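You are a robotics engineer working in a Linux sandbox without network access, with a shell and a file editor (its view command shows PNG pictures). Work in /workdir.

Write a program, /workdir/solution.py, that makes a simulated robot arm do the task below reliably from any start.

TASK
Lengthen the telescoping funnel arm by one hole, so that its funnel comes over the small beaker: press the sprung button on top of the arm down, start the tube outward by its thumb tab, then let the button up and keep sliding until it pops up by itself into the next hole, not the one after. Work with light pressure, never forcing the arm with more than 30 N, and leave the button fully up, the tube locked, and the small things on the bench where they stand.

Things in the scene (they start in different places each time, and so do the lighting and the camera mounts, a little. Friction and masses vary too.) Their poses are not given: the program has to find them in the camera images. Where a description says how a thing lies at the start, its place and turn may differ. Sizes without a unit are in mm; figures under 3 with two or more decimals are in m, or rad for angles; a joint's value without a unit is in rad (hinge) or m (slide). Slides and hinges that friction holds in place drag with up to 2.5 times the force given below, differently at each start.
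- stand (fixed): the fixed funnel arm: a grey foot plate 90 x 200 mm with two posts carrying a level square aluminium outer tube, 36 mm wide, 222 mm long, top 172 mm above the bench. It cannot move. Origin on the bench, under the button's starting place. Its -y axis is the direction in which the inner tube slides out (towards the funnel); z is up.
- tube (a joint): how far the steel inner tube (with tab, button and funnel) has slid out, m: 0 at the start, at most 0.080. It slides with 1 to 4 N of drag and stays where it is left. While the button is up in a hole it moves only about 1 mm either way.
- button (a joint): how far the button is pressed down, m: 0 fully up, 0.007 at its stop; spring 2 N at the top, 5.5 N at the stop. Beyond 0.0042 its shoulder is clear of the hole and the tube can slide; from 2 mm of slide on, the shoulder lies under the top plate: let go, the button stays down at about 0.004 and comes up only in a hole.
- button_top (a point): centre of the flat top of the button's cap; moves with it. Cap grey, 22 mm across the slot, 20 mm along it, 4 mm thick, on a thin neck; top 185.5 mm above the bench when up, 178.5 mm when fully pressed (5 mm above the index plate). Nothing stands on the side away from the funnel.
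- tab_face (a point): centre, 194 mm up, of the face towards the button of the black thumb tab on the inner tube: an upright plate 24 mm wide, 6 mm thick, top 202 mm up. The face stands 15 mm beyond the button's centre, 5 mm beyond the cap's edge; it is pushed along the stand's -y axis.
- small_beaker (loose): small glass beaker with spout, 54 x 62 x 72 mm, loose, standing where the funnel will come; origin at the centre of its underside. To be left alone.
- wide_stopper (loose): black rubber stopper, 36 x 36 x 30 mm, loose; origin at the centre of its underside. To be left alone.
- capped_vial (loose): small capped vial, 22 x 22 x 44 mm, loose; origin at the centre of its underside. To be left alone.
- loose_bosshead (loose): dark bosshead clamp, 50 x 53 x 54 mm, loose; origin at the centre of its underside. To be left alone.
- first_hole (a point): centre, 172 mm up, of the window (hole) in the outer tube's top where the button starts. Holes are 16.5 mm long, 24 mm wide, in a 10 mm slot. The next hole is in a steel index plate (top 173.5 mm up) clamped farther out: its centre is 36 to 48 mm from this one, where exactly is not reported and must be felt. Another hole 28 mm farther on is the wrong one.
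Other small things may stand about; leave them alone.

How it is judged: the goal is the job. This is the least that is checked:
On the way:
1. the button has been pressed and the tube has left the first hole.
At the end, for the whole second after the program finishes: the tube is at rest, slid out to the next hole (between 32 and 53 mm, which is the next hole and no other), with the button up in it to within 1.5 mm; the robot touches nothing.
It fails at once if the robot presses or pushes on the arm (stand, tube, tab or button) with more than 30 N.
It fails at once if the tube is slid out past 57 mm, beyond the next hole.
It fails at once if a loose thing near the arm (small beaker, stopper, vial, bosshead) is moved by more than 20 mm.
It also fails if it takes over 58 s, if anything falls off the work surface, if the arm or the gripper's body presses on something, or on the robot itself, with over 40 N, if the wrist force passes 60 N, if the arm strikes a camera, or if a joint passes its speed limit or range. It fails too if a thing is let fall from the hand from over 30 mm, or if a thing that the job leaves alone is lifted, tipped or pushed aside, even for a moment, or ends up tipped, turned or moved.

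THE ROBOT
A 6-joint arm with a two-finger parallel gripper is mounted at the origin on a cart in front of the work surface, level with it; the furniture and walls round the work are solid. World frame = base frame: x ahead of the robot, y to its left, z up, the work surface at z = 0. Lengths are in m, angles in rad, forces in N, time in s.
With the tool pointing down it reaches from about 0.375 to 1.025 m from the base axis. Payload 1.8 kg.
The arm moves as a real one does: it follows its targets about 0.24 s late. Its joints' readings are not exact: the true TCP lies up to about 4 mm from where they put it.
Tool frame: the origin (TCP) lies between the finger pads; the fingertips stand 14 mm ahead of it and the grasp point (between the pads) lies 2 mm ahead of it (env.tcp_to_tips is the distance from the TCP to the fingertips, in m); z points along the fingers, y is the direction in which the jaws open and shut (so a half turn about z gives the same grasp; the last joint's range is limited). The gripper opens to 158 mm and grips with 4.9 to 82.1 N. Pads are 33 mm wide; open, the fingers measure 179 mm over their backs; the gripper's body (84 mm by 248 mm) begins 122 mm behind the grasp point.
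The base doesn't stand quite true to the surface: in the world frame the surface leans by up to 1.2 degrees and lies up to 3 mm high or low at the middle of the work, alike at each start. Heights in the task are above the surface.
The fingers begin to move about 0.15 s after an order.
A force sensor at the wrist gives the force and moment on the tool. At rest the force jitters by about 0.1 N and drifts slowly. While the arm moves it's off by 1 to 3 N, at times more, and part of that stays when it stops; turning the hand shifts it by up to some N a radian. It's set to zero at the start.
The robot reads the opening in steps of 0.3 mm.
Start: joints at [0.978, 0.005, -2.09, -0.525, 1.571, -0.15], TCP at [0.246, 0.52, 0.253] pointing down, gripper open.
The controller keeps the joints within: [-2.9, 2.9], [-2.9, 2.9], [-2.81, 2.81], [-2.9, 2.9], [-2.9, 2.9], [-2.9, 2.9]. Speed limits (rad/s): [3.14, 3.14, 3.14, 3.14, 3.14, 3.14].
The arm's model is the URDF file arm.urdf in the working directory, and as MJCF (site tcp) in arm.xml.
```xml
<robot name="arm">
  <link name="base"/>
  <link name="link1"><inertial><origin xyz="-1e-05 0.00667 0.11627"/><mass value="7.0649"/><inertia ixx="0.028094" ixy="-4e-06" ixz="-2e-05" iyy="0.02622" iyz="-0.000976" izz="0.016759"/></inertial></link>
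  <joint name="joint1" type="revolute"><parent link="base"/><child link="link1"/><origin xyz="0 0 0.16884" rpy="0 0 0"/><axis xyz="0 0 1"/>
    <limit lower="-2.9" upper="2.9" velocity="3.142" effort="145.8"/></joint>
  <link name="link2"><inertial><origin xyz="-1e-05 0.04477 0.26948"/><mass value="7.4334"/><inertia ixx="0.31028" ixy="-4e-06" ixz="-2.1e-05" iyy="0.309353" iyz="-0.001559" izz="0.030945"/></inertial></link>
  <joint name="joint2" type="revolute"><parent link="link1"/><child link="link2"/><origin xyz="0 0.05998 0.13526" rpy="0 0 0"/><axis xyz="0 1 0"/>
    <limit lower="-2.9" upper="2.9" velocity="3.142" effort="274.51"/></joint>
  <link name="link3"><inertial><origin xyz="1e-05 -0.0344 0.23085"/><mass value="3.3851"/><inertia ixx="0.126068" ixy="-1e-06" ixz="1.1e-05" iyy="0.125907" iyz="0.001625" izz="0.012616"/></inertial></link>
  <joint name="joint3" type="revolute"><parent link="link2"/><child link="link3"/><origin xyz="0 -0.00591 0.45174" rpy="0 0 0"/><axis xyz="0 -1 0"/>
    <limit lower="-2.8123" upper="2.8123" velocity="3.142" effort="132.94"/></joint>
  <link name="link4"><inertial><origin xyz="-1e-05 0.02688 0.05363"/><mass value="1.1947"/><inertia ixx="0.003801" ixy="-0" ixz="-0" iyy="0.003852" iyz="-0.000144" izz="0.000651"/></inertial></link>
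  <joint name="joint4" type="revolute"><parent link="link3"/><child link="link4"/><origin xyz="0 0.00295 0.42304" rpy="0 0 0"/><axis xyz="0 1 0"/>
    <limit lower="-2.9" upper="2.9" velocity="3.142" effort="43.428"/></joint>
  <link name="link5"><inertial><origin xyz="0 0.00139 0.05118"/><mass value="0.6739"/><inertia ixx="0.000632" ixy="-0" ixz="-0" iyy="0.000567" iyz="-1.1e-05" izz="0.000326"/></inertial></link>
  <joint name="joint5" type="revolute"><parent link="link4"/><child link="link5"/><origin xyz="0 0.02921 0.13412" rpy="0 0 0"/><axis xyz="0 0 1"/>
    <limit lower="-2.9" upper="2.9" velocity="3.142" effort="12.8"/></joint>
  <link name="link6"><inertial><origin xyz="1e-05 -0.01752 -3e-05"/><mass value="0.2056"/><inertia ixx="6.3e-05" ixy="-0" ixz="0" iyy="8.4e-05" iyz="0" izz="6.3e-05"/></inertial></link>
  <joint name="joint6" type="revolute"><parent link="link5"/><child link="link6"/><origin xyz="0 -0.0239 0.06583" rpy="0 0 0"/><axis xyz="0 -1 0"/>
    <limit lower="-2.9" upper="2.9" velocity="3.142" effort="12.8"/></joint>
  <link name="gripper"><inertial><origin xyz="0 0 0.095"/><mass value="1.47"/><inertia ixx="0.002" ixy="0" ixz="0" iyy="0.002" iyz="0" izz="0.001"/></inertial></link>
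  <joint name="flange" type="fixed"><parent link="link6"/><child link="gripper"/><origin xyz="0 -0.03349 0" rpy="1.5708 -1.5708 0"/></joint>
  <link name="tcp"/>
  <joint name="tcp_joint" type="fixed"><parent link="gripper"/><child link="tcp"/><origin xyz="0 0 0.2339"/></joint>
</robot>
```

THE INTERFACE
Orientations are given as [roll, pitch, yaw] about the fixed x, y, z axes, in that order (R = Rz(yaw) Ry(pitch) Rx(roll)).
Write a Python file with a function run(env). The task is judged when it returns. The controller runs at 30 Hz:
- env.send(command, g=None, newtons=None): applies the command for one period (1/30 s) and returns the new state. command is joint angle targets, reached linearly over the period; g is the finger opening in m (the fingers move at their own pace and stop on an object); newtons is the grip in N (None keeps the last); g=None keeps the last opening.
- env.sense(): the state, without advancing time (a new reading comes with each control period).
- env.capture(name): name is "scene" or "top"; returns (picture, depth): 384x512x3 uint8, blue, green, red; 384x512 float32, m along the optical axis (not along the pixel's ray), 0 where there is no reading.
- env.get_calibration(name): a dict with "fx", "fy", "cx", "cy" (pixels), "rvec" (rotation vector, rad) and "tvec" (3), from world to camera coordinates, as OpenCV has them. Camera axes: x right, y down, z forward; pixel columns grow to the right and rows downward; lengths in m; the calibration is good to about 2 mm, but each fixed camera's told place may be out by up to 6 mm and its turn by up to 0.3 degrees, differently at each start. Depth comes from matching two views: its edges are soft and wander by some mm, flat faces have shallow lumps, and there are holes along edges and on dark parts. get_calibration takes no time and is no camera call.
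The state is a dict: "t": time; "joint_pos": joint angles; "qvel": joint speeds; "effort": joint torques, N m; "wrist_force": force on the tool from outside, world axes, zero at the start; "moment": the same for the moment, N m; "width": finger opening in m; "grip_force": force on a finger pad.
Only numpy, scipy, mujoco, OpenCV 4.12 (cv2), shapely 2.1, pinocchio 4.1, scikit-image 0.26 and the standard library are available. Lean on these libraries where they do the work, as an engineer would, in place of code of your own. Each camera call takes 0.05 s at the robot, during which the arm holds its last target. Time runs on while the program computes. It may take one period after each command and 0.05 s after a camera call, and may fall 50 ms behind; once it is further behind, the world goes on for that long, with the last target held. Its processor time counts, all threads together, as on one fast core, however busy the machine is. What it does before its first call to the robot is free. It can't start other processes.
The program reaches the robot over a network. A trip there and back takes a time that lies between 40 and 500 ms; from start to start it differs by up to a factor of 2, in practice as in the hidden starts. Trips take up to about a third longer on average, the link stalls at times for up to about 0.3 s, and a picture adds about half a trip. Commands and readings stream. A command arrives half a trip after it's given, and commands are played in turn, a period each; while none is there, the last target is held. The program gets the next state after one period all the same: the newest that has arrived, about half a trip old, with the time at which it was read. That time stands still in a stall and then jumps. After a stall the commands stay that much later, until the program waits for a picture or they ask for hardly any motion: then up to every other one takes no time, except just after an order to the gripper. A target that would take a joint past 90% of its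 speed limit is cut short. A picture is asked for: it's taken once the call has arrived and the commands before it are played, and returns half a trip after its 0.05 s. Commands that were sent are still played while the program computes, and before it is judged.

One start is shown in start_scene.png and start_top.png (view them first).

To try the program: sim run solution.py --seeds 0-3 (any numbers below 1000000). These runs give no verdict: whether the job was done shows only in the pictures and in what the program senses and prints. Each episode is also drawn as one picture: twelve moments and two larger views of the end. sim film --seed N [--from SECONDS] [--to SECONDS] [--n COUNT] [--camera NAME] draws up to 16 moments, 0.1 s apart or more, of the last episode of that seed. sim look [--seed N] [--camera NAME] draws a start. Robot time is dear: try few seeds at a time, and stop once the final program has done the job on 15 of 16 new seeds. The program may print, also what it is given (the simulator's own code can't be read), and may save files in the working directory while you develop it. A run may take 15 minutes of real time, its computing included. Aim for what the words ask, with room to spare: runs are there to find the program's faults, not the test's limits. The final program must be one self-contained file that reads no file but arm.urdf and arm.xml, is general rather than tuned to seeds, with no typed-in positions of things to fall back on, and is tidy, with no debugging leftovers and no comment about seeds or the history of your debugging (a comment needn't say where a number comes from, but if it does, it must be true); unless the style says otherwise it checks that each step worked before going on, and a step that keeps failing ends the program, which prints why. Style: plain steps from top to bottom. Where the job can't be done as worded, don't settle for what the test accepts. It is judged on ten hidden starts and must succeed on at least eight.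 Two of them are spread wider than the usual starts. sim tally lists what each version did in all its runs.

View /workdir/start_scene.png

View /workdir/start_top.png

```bash
cd /workdir; ls -la; cat arm.xml; sim --help
```

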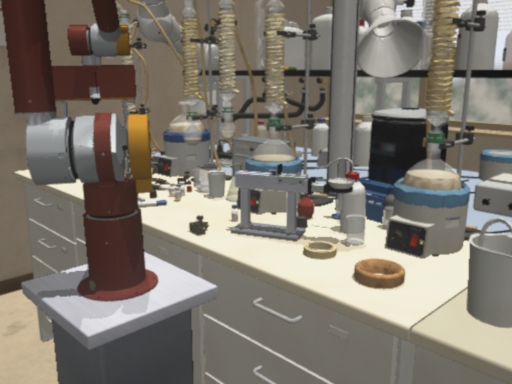

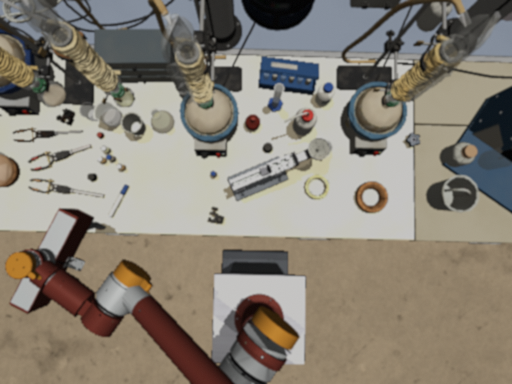

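```text
total 516
drwxr-xr-x  3 agent agent   4096 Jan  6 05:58 .
drwxr-xr-x 23 root  root    4096 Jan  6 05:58 ..
-rw-r--r--  1 agent agent   3046 Jan  1  1970 arm.urdf
-rw-r--r--  1 agent agent   2087 Jan  1  1970 arm.xml
drwxr-xr-x  2 agent agent   4096 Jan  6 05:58 pics
-rw-r--r--  1 agent agent 237835 Jan  1  1970 start_scene.png
-rw-r--r--  1 agent agent 262887 Jan  1  1970 start_top.png
<mujoco model="arm">
  <compiler angle="radian" eulerseq="XYZ"/>
  <worldbody>
    <body name="link1" pos="0 0 0.16884" euler="0 0 0">
      <joint name="joint1" axis="0 0 1" range="-2.9 2.9" armature="2.21"/>
      <inertial pos="-1e-05 0.00667 0.11627" mass="7.0649" fullinertia="0.028094 0.02622 0.016759 -4e-06 -2e-05 -0.000976"/>
      <body name="link2" pos="0 0.05998 0.13526" euler="0 0 0">
        <joint name="joint2" axis="0 1 0" range="-2.9 2.9" armature="5.34"/>
        <inertial pos="-1e-05 0.04477 0.26948" mass="7.4334" fullinertia="0.31028 0.309353 0.030945 -4e-06 -2.1e-05 -0.001559"/>
        <body name="link3" pos="0 -0.00591 0.45174" euler="0 0 0">
          <joint name="joint3" axis="0 -1 0" range="-2.8123 2.8123" armature="1.81"/>
          <inertial pos="1e-05 -0.0344 0.23085" mass="3.3851" fullinertia="0.126068 0.125907 0.012616 -1e-06 1.1e-05 0.001625"/>
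          <body name="link4" pos="0 0.00295 0.42304" euler="0 0 0">
            <joint name="joint4" axis="0 1 0" range="-2.9 2.9" armature="0.324"/>
            <inertial pos="-1e-05 0.02688 0.05363" mass="1.1947" fullinertia="0.003801 0.003852 0.000651 -0 -0 -0.000144"/>
            <body name="link5" pos="0 0.02921 0.13412" euler="0 0 0">
              <joint name="joint5" axis="0 0 1" range="-2.9 2.9" armature="0.0776"/>
              <inertial pos="0 0.00139 0.05118" mass="0.6739" fullinertia="0.000632 0.000567 0.000326 -0 -0 -1.1e-05"/>
              <body name="link6" pos="0 -0.0239 0.06583" euler="0 0 0">
                <joint name="joint6" axis="0 -1 0" range="-2.9 2.9" armature="0.0645"/>
                <inertial pos="1e-05 -0.01752 -3e-05" mass="0.2056" fullinertia="6.3e-05 8.4e-05 6.3e-05 -0 0 0"/>
                <body name="gripper" pos="0 -0.03349 0" euler="1.5708 -1.5708 0">
                  <inertial pos="0 0 0.095" mass="1.47" diaginertia="0.002 0.002 0.001"/>
                  <site name="tcp" pos="0 0 0.2339"/>
                </body>
              </body>
            </body>
          </body>
        </body>
      </body>
    </body>
  </worldbody>
</mujoco>usage: sim [-h] {run,look,film,tally} ...

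positional arguments:
  {run,look,film,tally}

options:
  -h, --help            show this help message and exit
```

```bash
cd /workdir; sim run --help; sim look --help; sim film --help; sim tally --help; ls pics; nproc; python -c "import matplotlib; print(matplotlib.__version__)"
cat > grab.py <<'E'
import numpy as np, pickle, time
def run(env):
    out={}
    print([a for a in dir(env) if not a.startswith('_')], env.tcp_to_tips)
    for n in ("top","scene"):
        out[n+'_cal']=env.get_calibration(n)
        out[n]=[]
        for i in range(3):
            out[n].append(env.capture(n)); print(env.sense()['t'])
    print(env.sense(), out['top_cal'], out['scene_cal'])
    pickle.dump(out,open('data/g_%d.pkl'%(time.time()*1000),'wb'))
E
mkdir -p data; sim run grab.py --seeds 0-3; ls data pics
```

```text
usage: sim run [-h] [--seeds SEEDS] [--film] program

positional arguments:
  program

options:
  -h, --help     show this help message and exit
  --seeds SEEDS
  --film
usage: sim look [-h] [--seed SEED] [--camera CAMERA]

options:
  -h, --help       show this help message and exit
  --seed SEED
  --camera CAMERA
usage: sim film [-h] [--seed SEED] [--from START] [--to STOP] [--n N]
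                [--camera CAMERA]

options:
  -h, --help       show this help message and exit
  --seed SEED
  --from START
  --to STOP
  --n N
  --camera CAMERA
usage: sim tally [-h] [program]

positional arguments:
  program

options:
  -h, --help  show this help message and exit
4
seed 0: ran (3.34 s)
  peaks (forces smoothed over 0.04 s; joint_speed as a share of its limit): {'wrist_N': 0.71, 'joint_speed': 0.0}
  printed:
    ['PlanningError', 'capture', 'get_calibration', 'send', 'sense', 'tcp_to_tips'] 0.014
    0.2333
    0.575
    0.9417
    1.2833
    1.6167
    1.95
    {'t': 1.95, 'joint_pos': array([ 0.97753349,  0.00562373, -2.09988257, -0.51861954,  1.57087146,
           -0.15048818]), 'qvel': array([ 2.25147605e-04,  8.00739711e-05, -3.58342237e-04,  1.11231095e-03,
           -1.70957135e-04,  3.47023954e-04]), 'effort': array([-8.62836775e-02, -3.89136419e+01,  2.34421635e+01, -5.31429238e+00,
            8.74387756e-02,  7.50267282e-03]), 'wrist_force': array([ 0.24710349, -0.03324053, -0.39334528]), 'moment': array([-0.00953003, -0.00032033,  0.00456186]), 'grip_force': 0.0, 'width': 0.157914} {'fx': 408.2618068224739, 'fy': 408.2618068224739, 'cx': 251.78257590693397, 'cy': 183.81223061624277, 'rvec': array([ 2.17370852, -2.16864861,  0.09103473]), 'tvec': array([0.05279044, 0.47692621, 1.40635463])} {'fx': 493.4470958795503, 'fy': 493.4470958795503, 'cx': 254.96704449552308, 'cy': 186.1918258977483, 'rvec': array([ 1.66423154, -0.69795957,  0.51241562]), 'tvec': array([-0.30087303,  0.20986401,  1.08437405])}
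seed 1: ran (3.31 s)
  peaks (forces smoothed over 0.04 s; joint_speed as a share of its limit): {'wrist_N': 0.71, 'joint_speed': 0.0}
  printed:
    ['PlanningError', 'capture', 'get_calibration', 'send', 'sense', 'tcp_to_tips'] 0.014
    0.2417
    0.575
    0.9083
    1.2417
    1.575
    1.9083
    {'t': 1.9083, 'joint_pos': array([ 0.97751627,  0.00566896, -2.09984868, -0.51861096,  1.57087076,
           -0.15049118]), 'qvel': array([-3.33245267e-06, -2.66750823e-04, -2.61557167e-04, -3.07161273e-04,
            1.08140438e-04,  3.15366902e-04]), 'effort': array([-1.06973032e-01, -3.89319865e+01,  2.34807775e+01, -5.32286174e+00,
           -3.93222105e-02, -2.28483327e-02]), 'wrist_force': array([ 0.09590479, -0.08690616, -0.05290753]), 'moment': array([-0.01857363, -0.00973385, -0.0008025 ]), 'grip_force': 0.0, 'width': 0.157914} {'fx': 408.2618068224739, 'fy': 408.2618068224739, 'cx': 251.78257590693397, 'cy': 183.81223061624277, 'rvec': array([ 2.16476205, -2.2071712 ,  0.06939179]), 'tvec': array([0.04457469, 0.44071516, 1.41339511])} {'fx': 493.4470958795503, 'fy': 493.4470958795503, 'cx': 254.96704449552308, 'cy': 186.1918258977483, 'rvec': array([ 1.67832306, -0.67986592,  0.53526411]), 'tvec': array([-0.31040629,  0.20560602,  1.060323  ])}
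seed 2: ran (3.57 s)
  peaks (forces smoothed over 0.04 s; joint_speed as a share of its limit): {'wrist_N': 0.71, 'joint_speed': 0.0}
  printed:
    ['PlanningError', 'capture', 'get_calibration', 'send', 'sense', 'tcp_to_tips'] 0.014
    0.2667
    0.6417
    1.025
    1.4
    1.7833
    2.1583
    {'t': 2.1583, 'joint_pos': array([ 0.9775695 ,  0.00566257, -2.09985758, -0.51862831,  1.57088692,
           -0.15049835]), 'qvel': array([-0.0004196 , -0.00054524, -0.00033569, -0.00084933, -0.00131249,
           -0.00037534]), 'effort': array([-1.54199320e-01, -3.89919386e+01,  2.34907638e+01, -5.34893689e+00,
           -6.83813064e-03,  7.91838919e-03]), 'wrist_force': array([ 0.06824679, -0.37461316, -0.18116906]), 'moment': array([-0.0204185 , -0.00050137, -0.00400621]), 'grip_force': 0.0, 'width': 0.157914} {'fx': 408.2618068224739, 'fy': 408.2618068224739, 'cx': 251.78257590693397, 'cy': 183.81223061624277, 'rvec': array([ 2.13728988, -2.20243683,  0.0812263 ]), 'tvec': array([0.05576063, 0.45936566, 1.43314787])} {'fx': 493.4470958795503, 'fy': 493.4470958795503, 'cx': 254.96704449552308, 'cy': 186.1918258977483, 'rvec': array([ 1.68561218, -0.67474791,  0.53891435]), 'tvec': array([-0.30890646,  0.19850057,  1.08992925])}
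seed 3: ran (3.17 s)
  peaks (forces smoothed over 0.04 s; joint_speed as a share of its limit): {'wrist_N': 0.71, 'joint_speed': 0.0}
  printed:
    ['PlanningError', 'capture', 'get_calibration', 'send', 'sense', 'tcp_to_tips'] 0.014
    0.2167
    0.5333
    0.8417
    1.15
    1.475
    1.7833
    {'t': 1.7833, 'joint_pos': array([ 0.97751505,  0.00570222, -2.09987159, -0.51859579,  1.5708938 ,
           -0.15052472]), 'qvel': array([-0.00031837, -0.00024722, -0.00016663,  0.00064175, -0.00066449,
            0.00076289]), 'effort': array([-8.67414909e-02, -3.89223238e+01,  2.34427718e+01, -5.29422108e+00,
            2.13960882e-02, -3.16611065e-02]), 'wrist_force': array([-0.04707097, -0.35526922, -0.54822037]), 'moment': array([-0.02987395,  0.00109767, -0.00662881]), 'grip_force': 0.0, 'width': 0.157914} {'fx': 408.2618068224739, 'fy': 408.2618068224739, 'cx': 251.78257590693397, 'cy': 183.81223061624277, 'rvec': array([ 2.16362009, -2.19187998,  0.06769643]), 'tvec': array([0.04703517, 0.45510493, 1.43319073])} {'fx': 493.4470958795503, 'fy': 493.4470958795503, 'cx': 254.96704449552308, 'cy': 186.1918258977483, 'rvec': array([ 1.69434991, -0.64225622,  0.54652333]), 'tvec': array([-0.29855122,  0.20293848,  1.07933124])}
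4 run
data:
g_1799215189519.pkl
g_1799215189534.pkl
g_1799215189616.pkl
g_1799215189954.pkl

pics:
Traceback (most recent call last):
  File "<string>", line 1, in <module>
    import matplotlib; print(matplotlib.__version__)
    ^^^^^^^^^^^^^^^^^
ModuleNotFoundError: No module named 'matplotlib'
```

```bash
cd /workdir; cat > view.py <<'E'
import pickle,glob,cv2,numpy as np
def cloud(d,c):
    v,u=np.indices(d.shape); P=np.dstack([(u-c['cx'])/c['fx']*d,(v-c['cy'])/c['fy']*d,d])
    R=cv2.Rodrigues(np.array(c['rvec']))[0]
    return (P-c['tvec'])@R
rows=[];rows2=[]
for f in sorted(glob.glob('data/g_*.pkl')):
    o=pickle.load(open(f,'rb'))
    for n,rr,sl in (('top',rows,np.s_[120:230,200:360]),('scene',rows2,np.s_[145:255,210:370])):
        im,d=o[n][0]; W=cloud(d,o[n+'_cal'])
        h=cv2.applyColorMap(np.clip(W[...,2]/0.22*255,0,255).astype(np.uint8),cv2.COLORMAP_JET); h[d==0]=0
        rr.append(np.hstack([cv2.resize(im[sl],None,fx=5,fy=5,interpolation=cv2.INTER_CUBIC),cv2.resize(h[sl],None,fx=5,fy=5,interpolation=0)]))
    print(np.std(o['top'][0][1]-o['top'][1][1]),np.median(abs(o['top'][0][1]-o['top'][1][1])),np.std(o['top'][0][0]*1.-o['top'][1][0]))
cv2.imwrite('v1.png',np.vstack(rows));cv2.imwrite('v2.png',np.vstack(rows2))
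E
python view.py; sim look --seed 0; ls pics
```

View /workdir/v1.png

View /workdir/v2.png

```text
0.3936273 0.0043238997 0.9943871752906984
0.37604016 0.0043706894 1.0017404296422496
0.3623138 0.004307449 0.90383244621299
0.37695557 0.004242003 0.8968791685278843
picture: /workdir/pics/look_1.png
look_1.png
```

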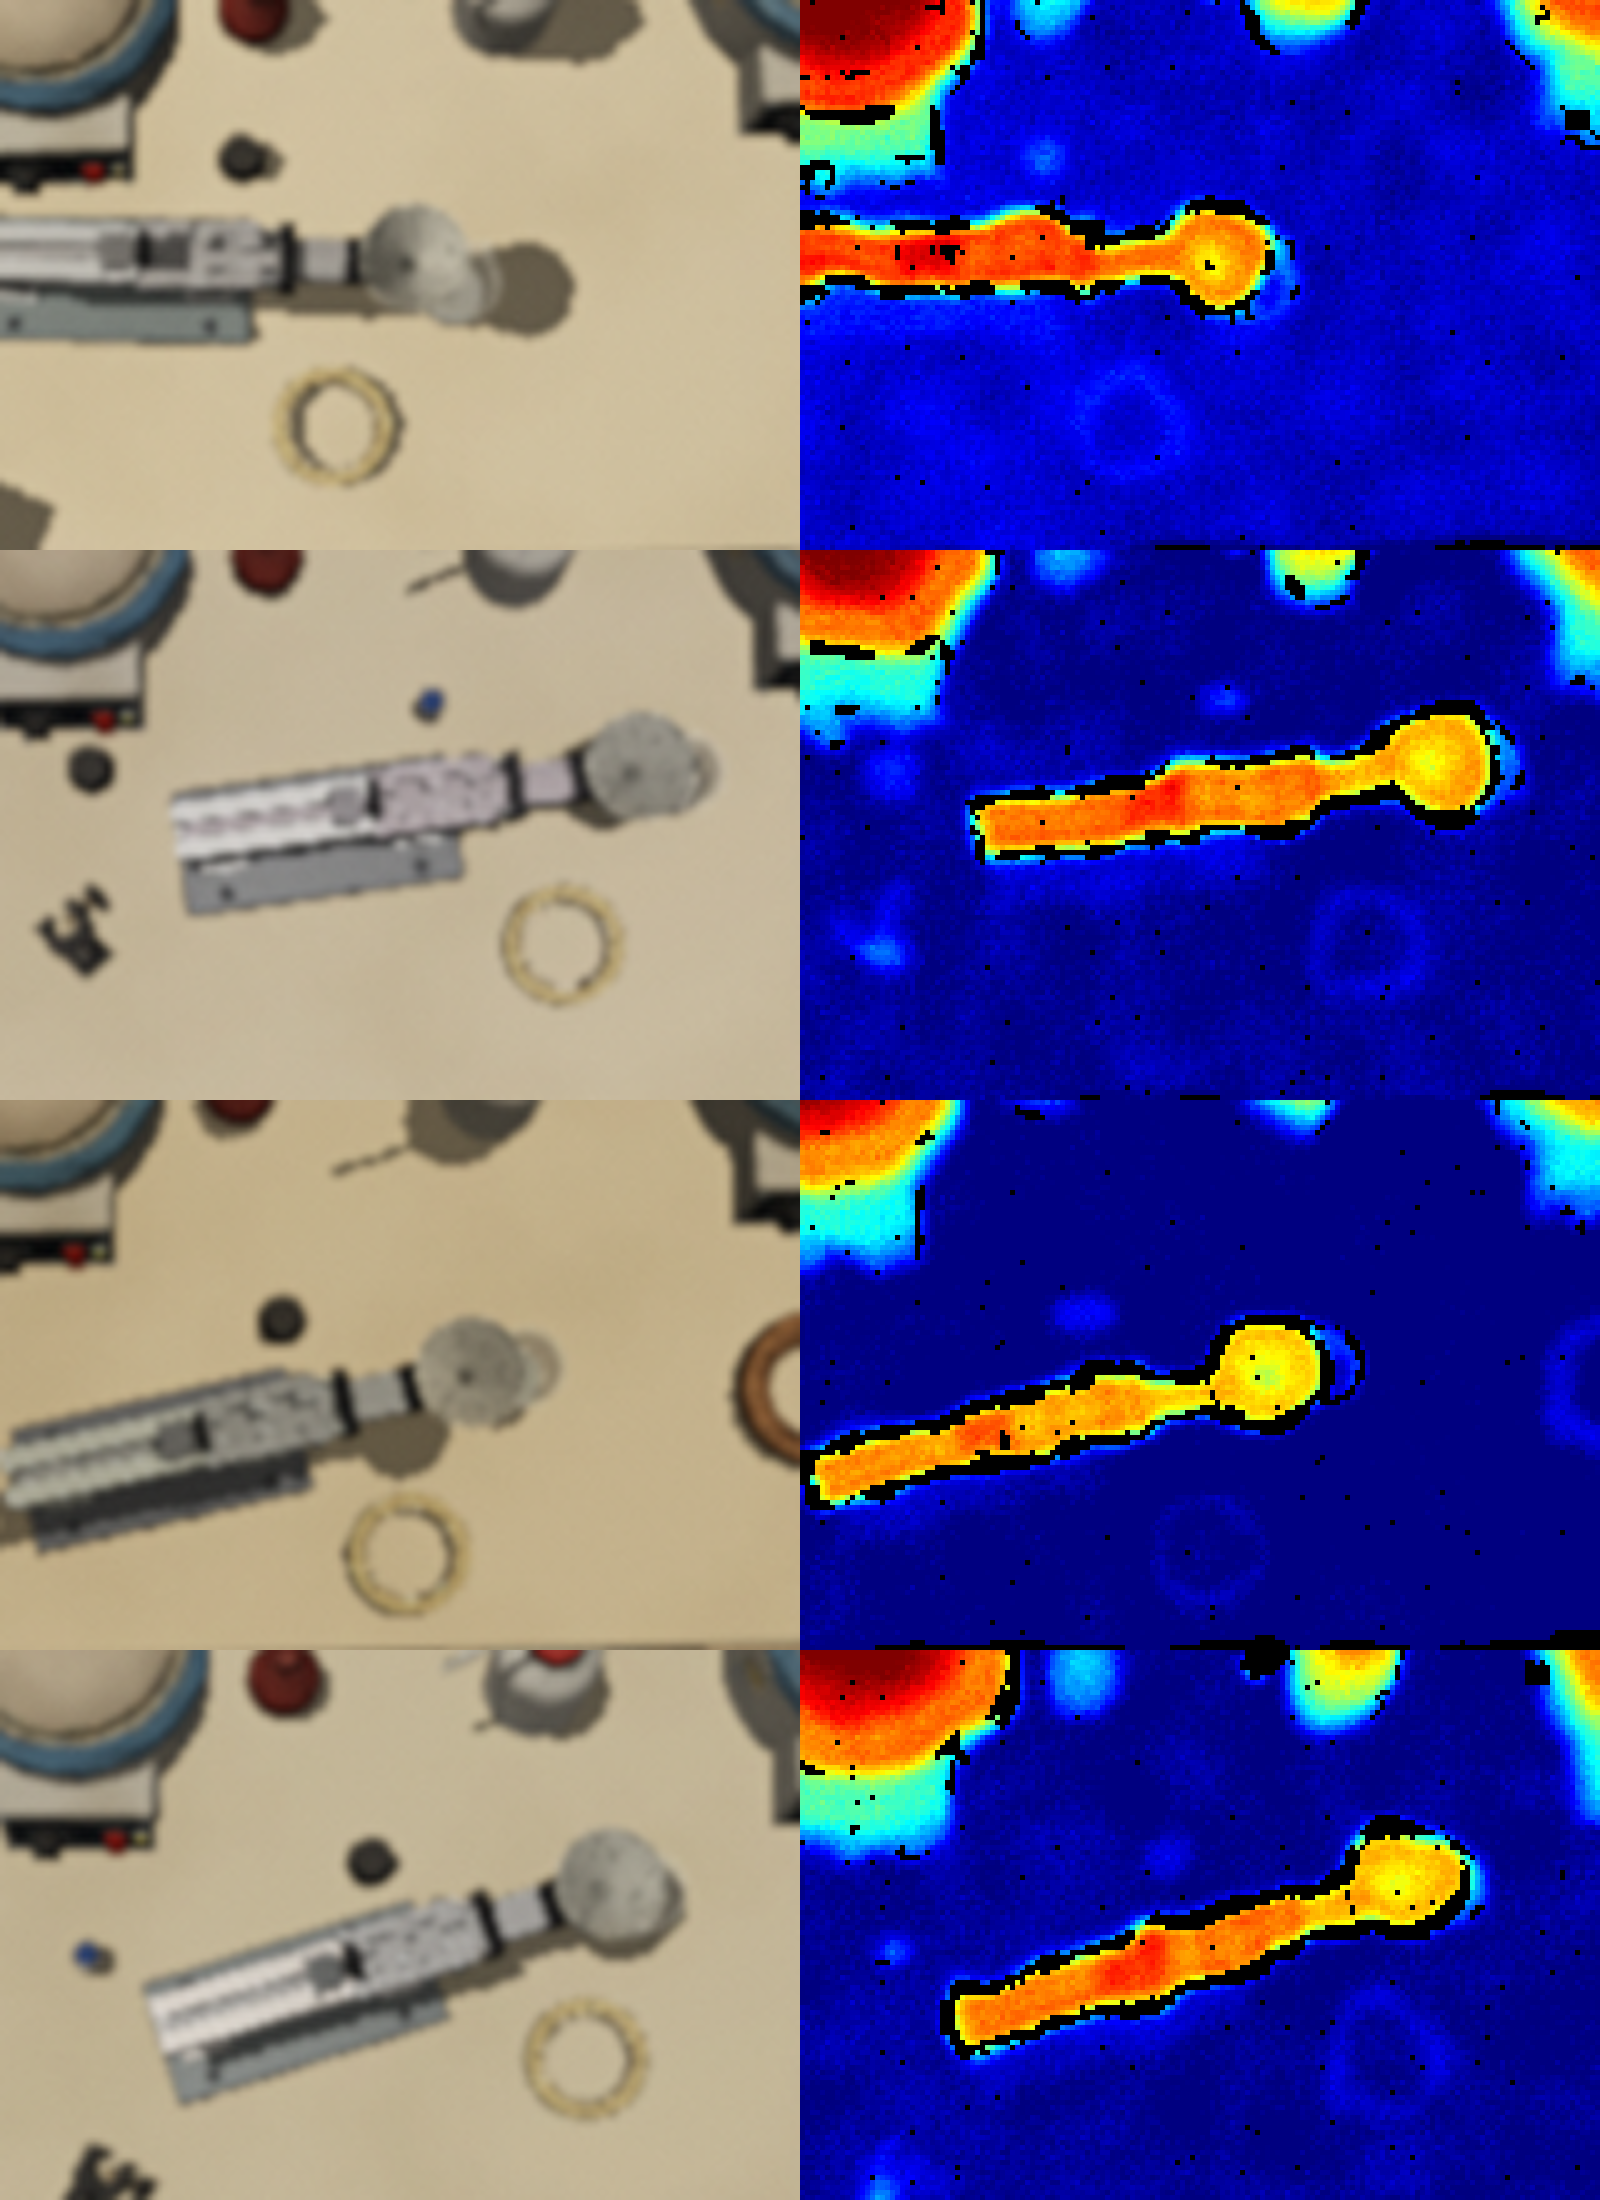

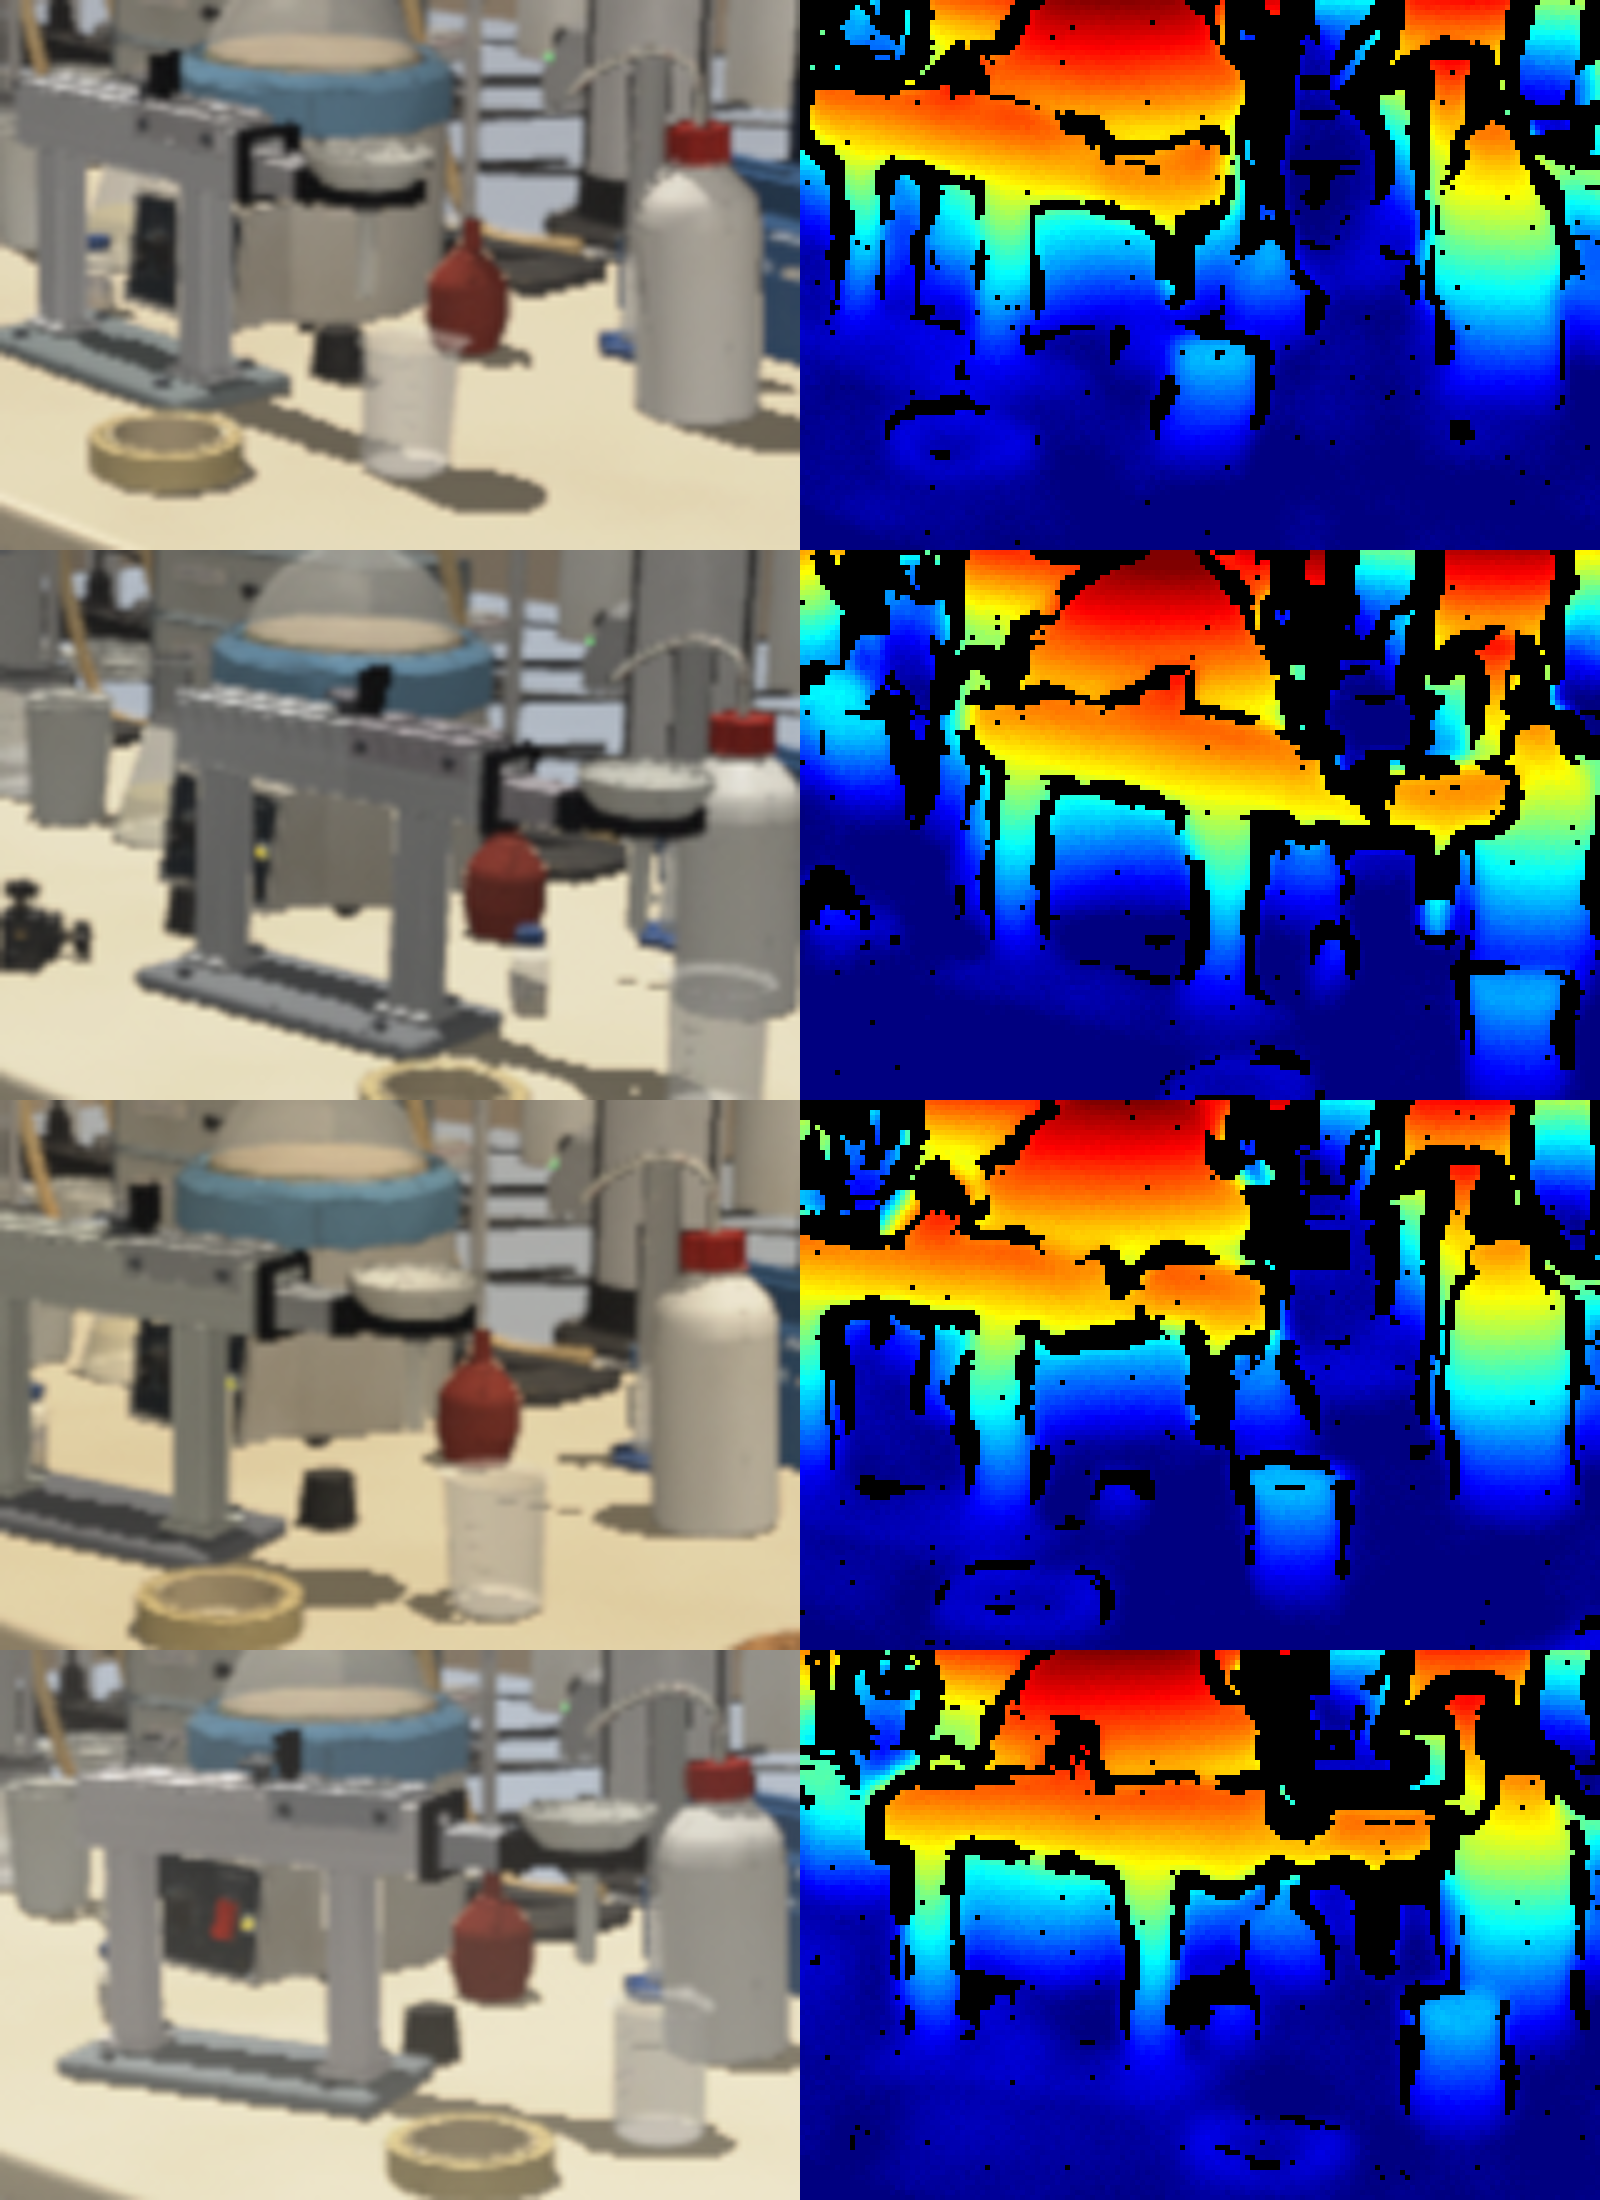

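```bash
cd /workdir; cat > per.py <<'E'
import numpy as np, cv2, warnings
from scipy import ndimage, optimize
class Camera:
    def __init__(s,c):
        s.K=np.array([[c['fx'],0,c['cx']],[0,c['fy'],c['cy']],[0,0,1]]); s.R=cv2.Rodrigues(np.array(c['rvec'],float))[0]; s.t=np.array(c['tvec'],float)
    def cloud(s,d):
        v,u=np.indices(d.shape)
        return ((np.dstack([u,v,np.ones_like(u)])@np.linalg.inv(s.K).T)*d[...,None]-s.t)@s.R
    def sample(s,im,P):
        p=(P@s.R.T+s.t)@s.K.T
        p=(p[...,:2]/p[...,2:]).astype(np.float32)
        return cv2.remap(im,p[...,0],p[...,1],cv2.INTER_CUBIC)
def rough(o):
    cam=Camera(o['top_cal'])
    D=np.array([d for _,d in o['top']]); n=(D>0).sum(0); d=D.sum(0)/np.maximum(n,1)
    im=np.mean([i for i,_ in o['top']],0).astype(np.float32)
    P=cam.cloud(d)[n>0]
    P=P[(P[:,0]>.3)&(P[:,0]<.9)&(abs(P[:,1])<.45)]
    A=np.c_[P[:,:2],np.ones(len(P))]; c=np.zeros(3)
    for tol in (.03,.015,.008,.006):
        m=abs(P[:,2]-A@c)<tol; c=np.linalg.lstsq(A[m],P[m,2],rcond=None)[0]
    h=P[:,2]-A@c
    m=(h>.135)&(h<.21)
    G=np.zeros((150,225),np.uint8); ij=((P[:,:2]-[.3,-.45])/.004).astype(int); G[ij[m,0],ij[m,1]]=1
    n,L=cv2.connectedComponents(G)
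    for k in range(1,n):
        Q=P[m&(L[ij[:,0],ij[:,1]]==k)]
        if len(Q)<300: continue
        mu=Q[:,:2].mean(0); w,V=np.linalg.eigh(np.cov(Q[:,:2].T))
        if w[1]/w[0]>15:
            a=V[:,1]*-np.sign(V[1,1]); return cam,im,c,mu,a,P,h
if __name__=='__main__':
    import pickle,glob
    rows=[]
    for f in sorted(glob.glob('data/g_*.pkl')):
        o=pickle.load(open(f,'rb')); cam,im,c,mu,a,P,h=rough(o)
        print(c,np.degrees(c[:2]),mu,np.degrees(np.arctan2(a[1],a[0])),-cam.R.T@cam.t)
        b=np.array([-a[1],a[0]])
        l,s=np.mgrid[-50:50:1/3,-220:220:1/3]/1000
        xy=mu+s[...,None]*a-l[...,None]*b
        z=xy@c[:2]+c[2]+.172
        r=np.clip(cam.sample(im,np.dstack([xy,z])),0,255).astype(np.uint8)
        for k in range(0,1320,60): cv2.line(r,(k,0),(k,10),(0,0,255))
        rows.append(r)
        ss=(P[:,:2]-mu)@a; ll=(P[:,:2]-mu)@b
        print([int(1000*np.median(h[(abs(ll)<.008)&(abs(ss-x)<.005)])) for x in np.arange(-.17,.17,.01) if ((abs(ll)<.008)&(abs(ss-x)<.005)).any()])
    cv2.imwrite('v1.png',np.vstack(rows))
E
python per.py
```

View /workdir/v1.png

View /workdir/pics/look_1.png

```text
[0.00327573 0.0100066  0.01490965] [0.18768544 0.57333595] [0.49152099 0.07315196] -91.88091926665552 [0.33282294 0.0247392  1.46855566]
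[124, 149, 164, 166, 166, 162, 162, 162, 160, 160, 165, 180, 183, 184, 167, 158, 159, 158, 155, 158, 160, 160, 163, 151, 150, 147, 148, 151, 149, 143, 131, 132, 143, 146]
[0.00098089 0.00376263 0.00324253] [0.05620099 0.21558282] [ 0.4938446  -0.07717263] -81.95702149246965 [0.34806041 0.02435912 1.46343058]
[139, 162, 163, 163, 163, 160, 162, 165, 165, 168, 179, 178, 180, 170, 159, 158, 159, 156, 158, 162, 161, 166, 161, 151, 147, 147, 149, 149, 145, 137, 136, 147, 154, 142]
[ 0.00164548  0.01140991 -0.00406565] [0.09427905 0.65373993] [0.43498232 0.02727574] -77.69609003203782 [0.34647843 0.03252399 1.43972128]
[142, 160, 163, 163, 163, 163, 163, 162, 160, 161, 173, 178, 179, 167, 156, 156, 160, 155, 156, 161, 159, 160, 154, 148, 147, 150, 154, 155, 146, 138, 132, 142, 150, 142]
[0.00254588 0.00853905 0.00295666] [0.1458683  0.48925155] [ 0.4833289  -0.04740155] -71.54924717859325 [0.3467136  0.04317371 1.44430069]
[149, 160, 162, 163, 162, 161, 161, 160, 160, 168, 180, 179, 181, 179, 162, 157, 162, 159, 160, 163, 162, 162, 162, 149, 147, 149, 151, 149, 140, 131, 138, 145, 150, 148]
```

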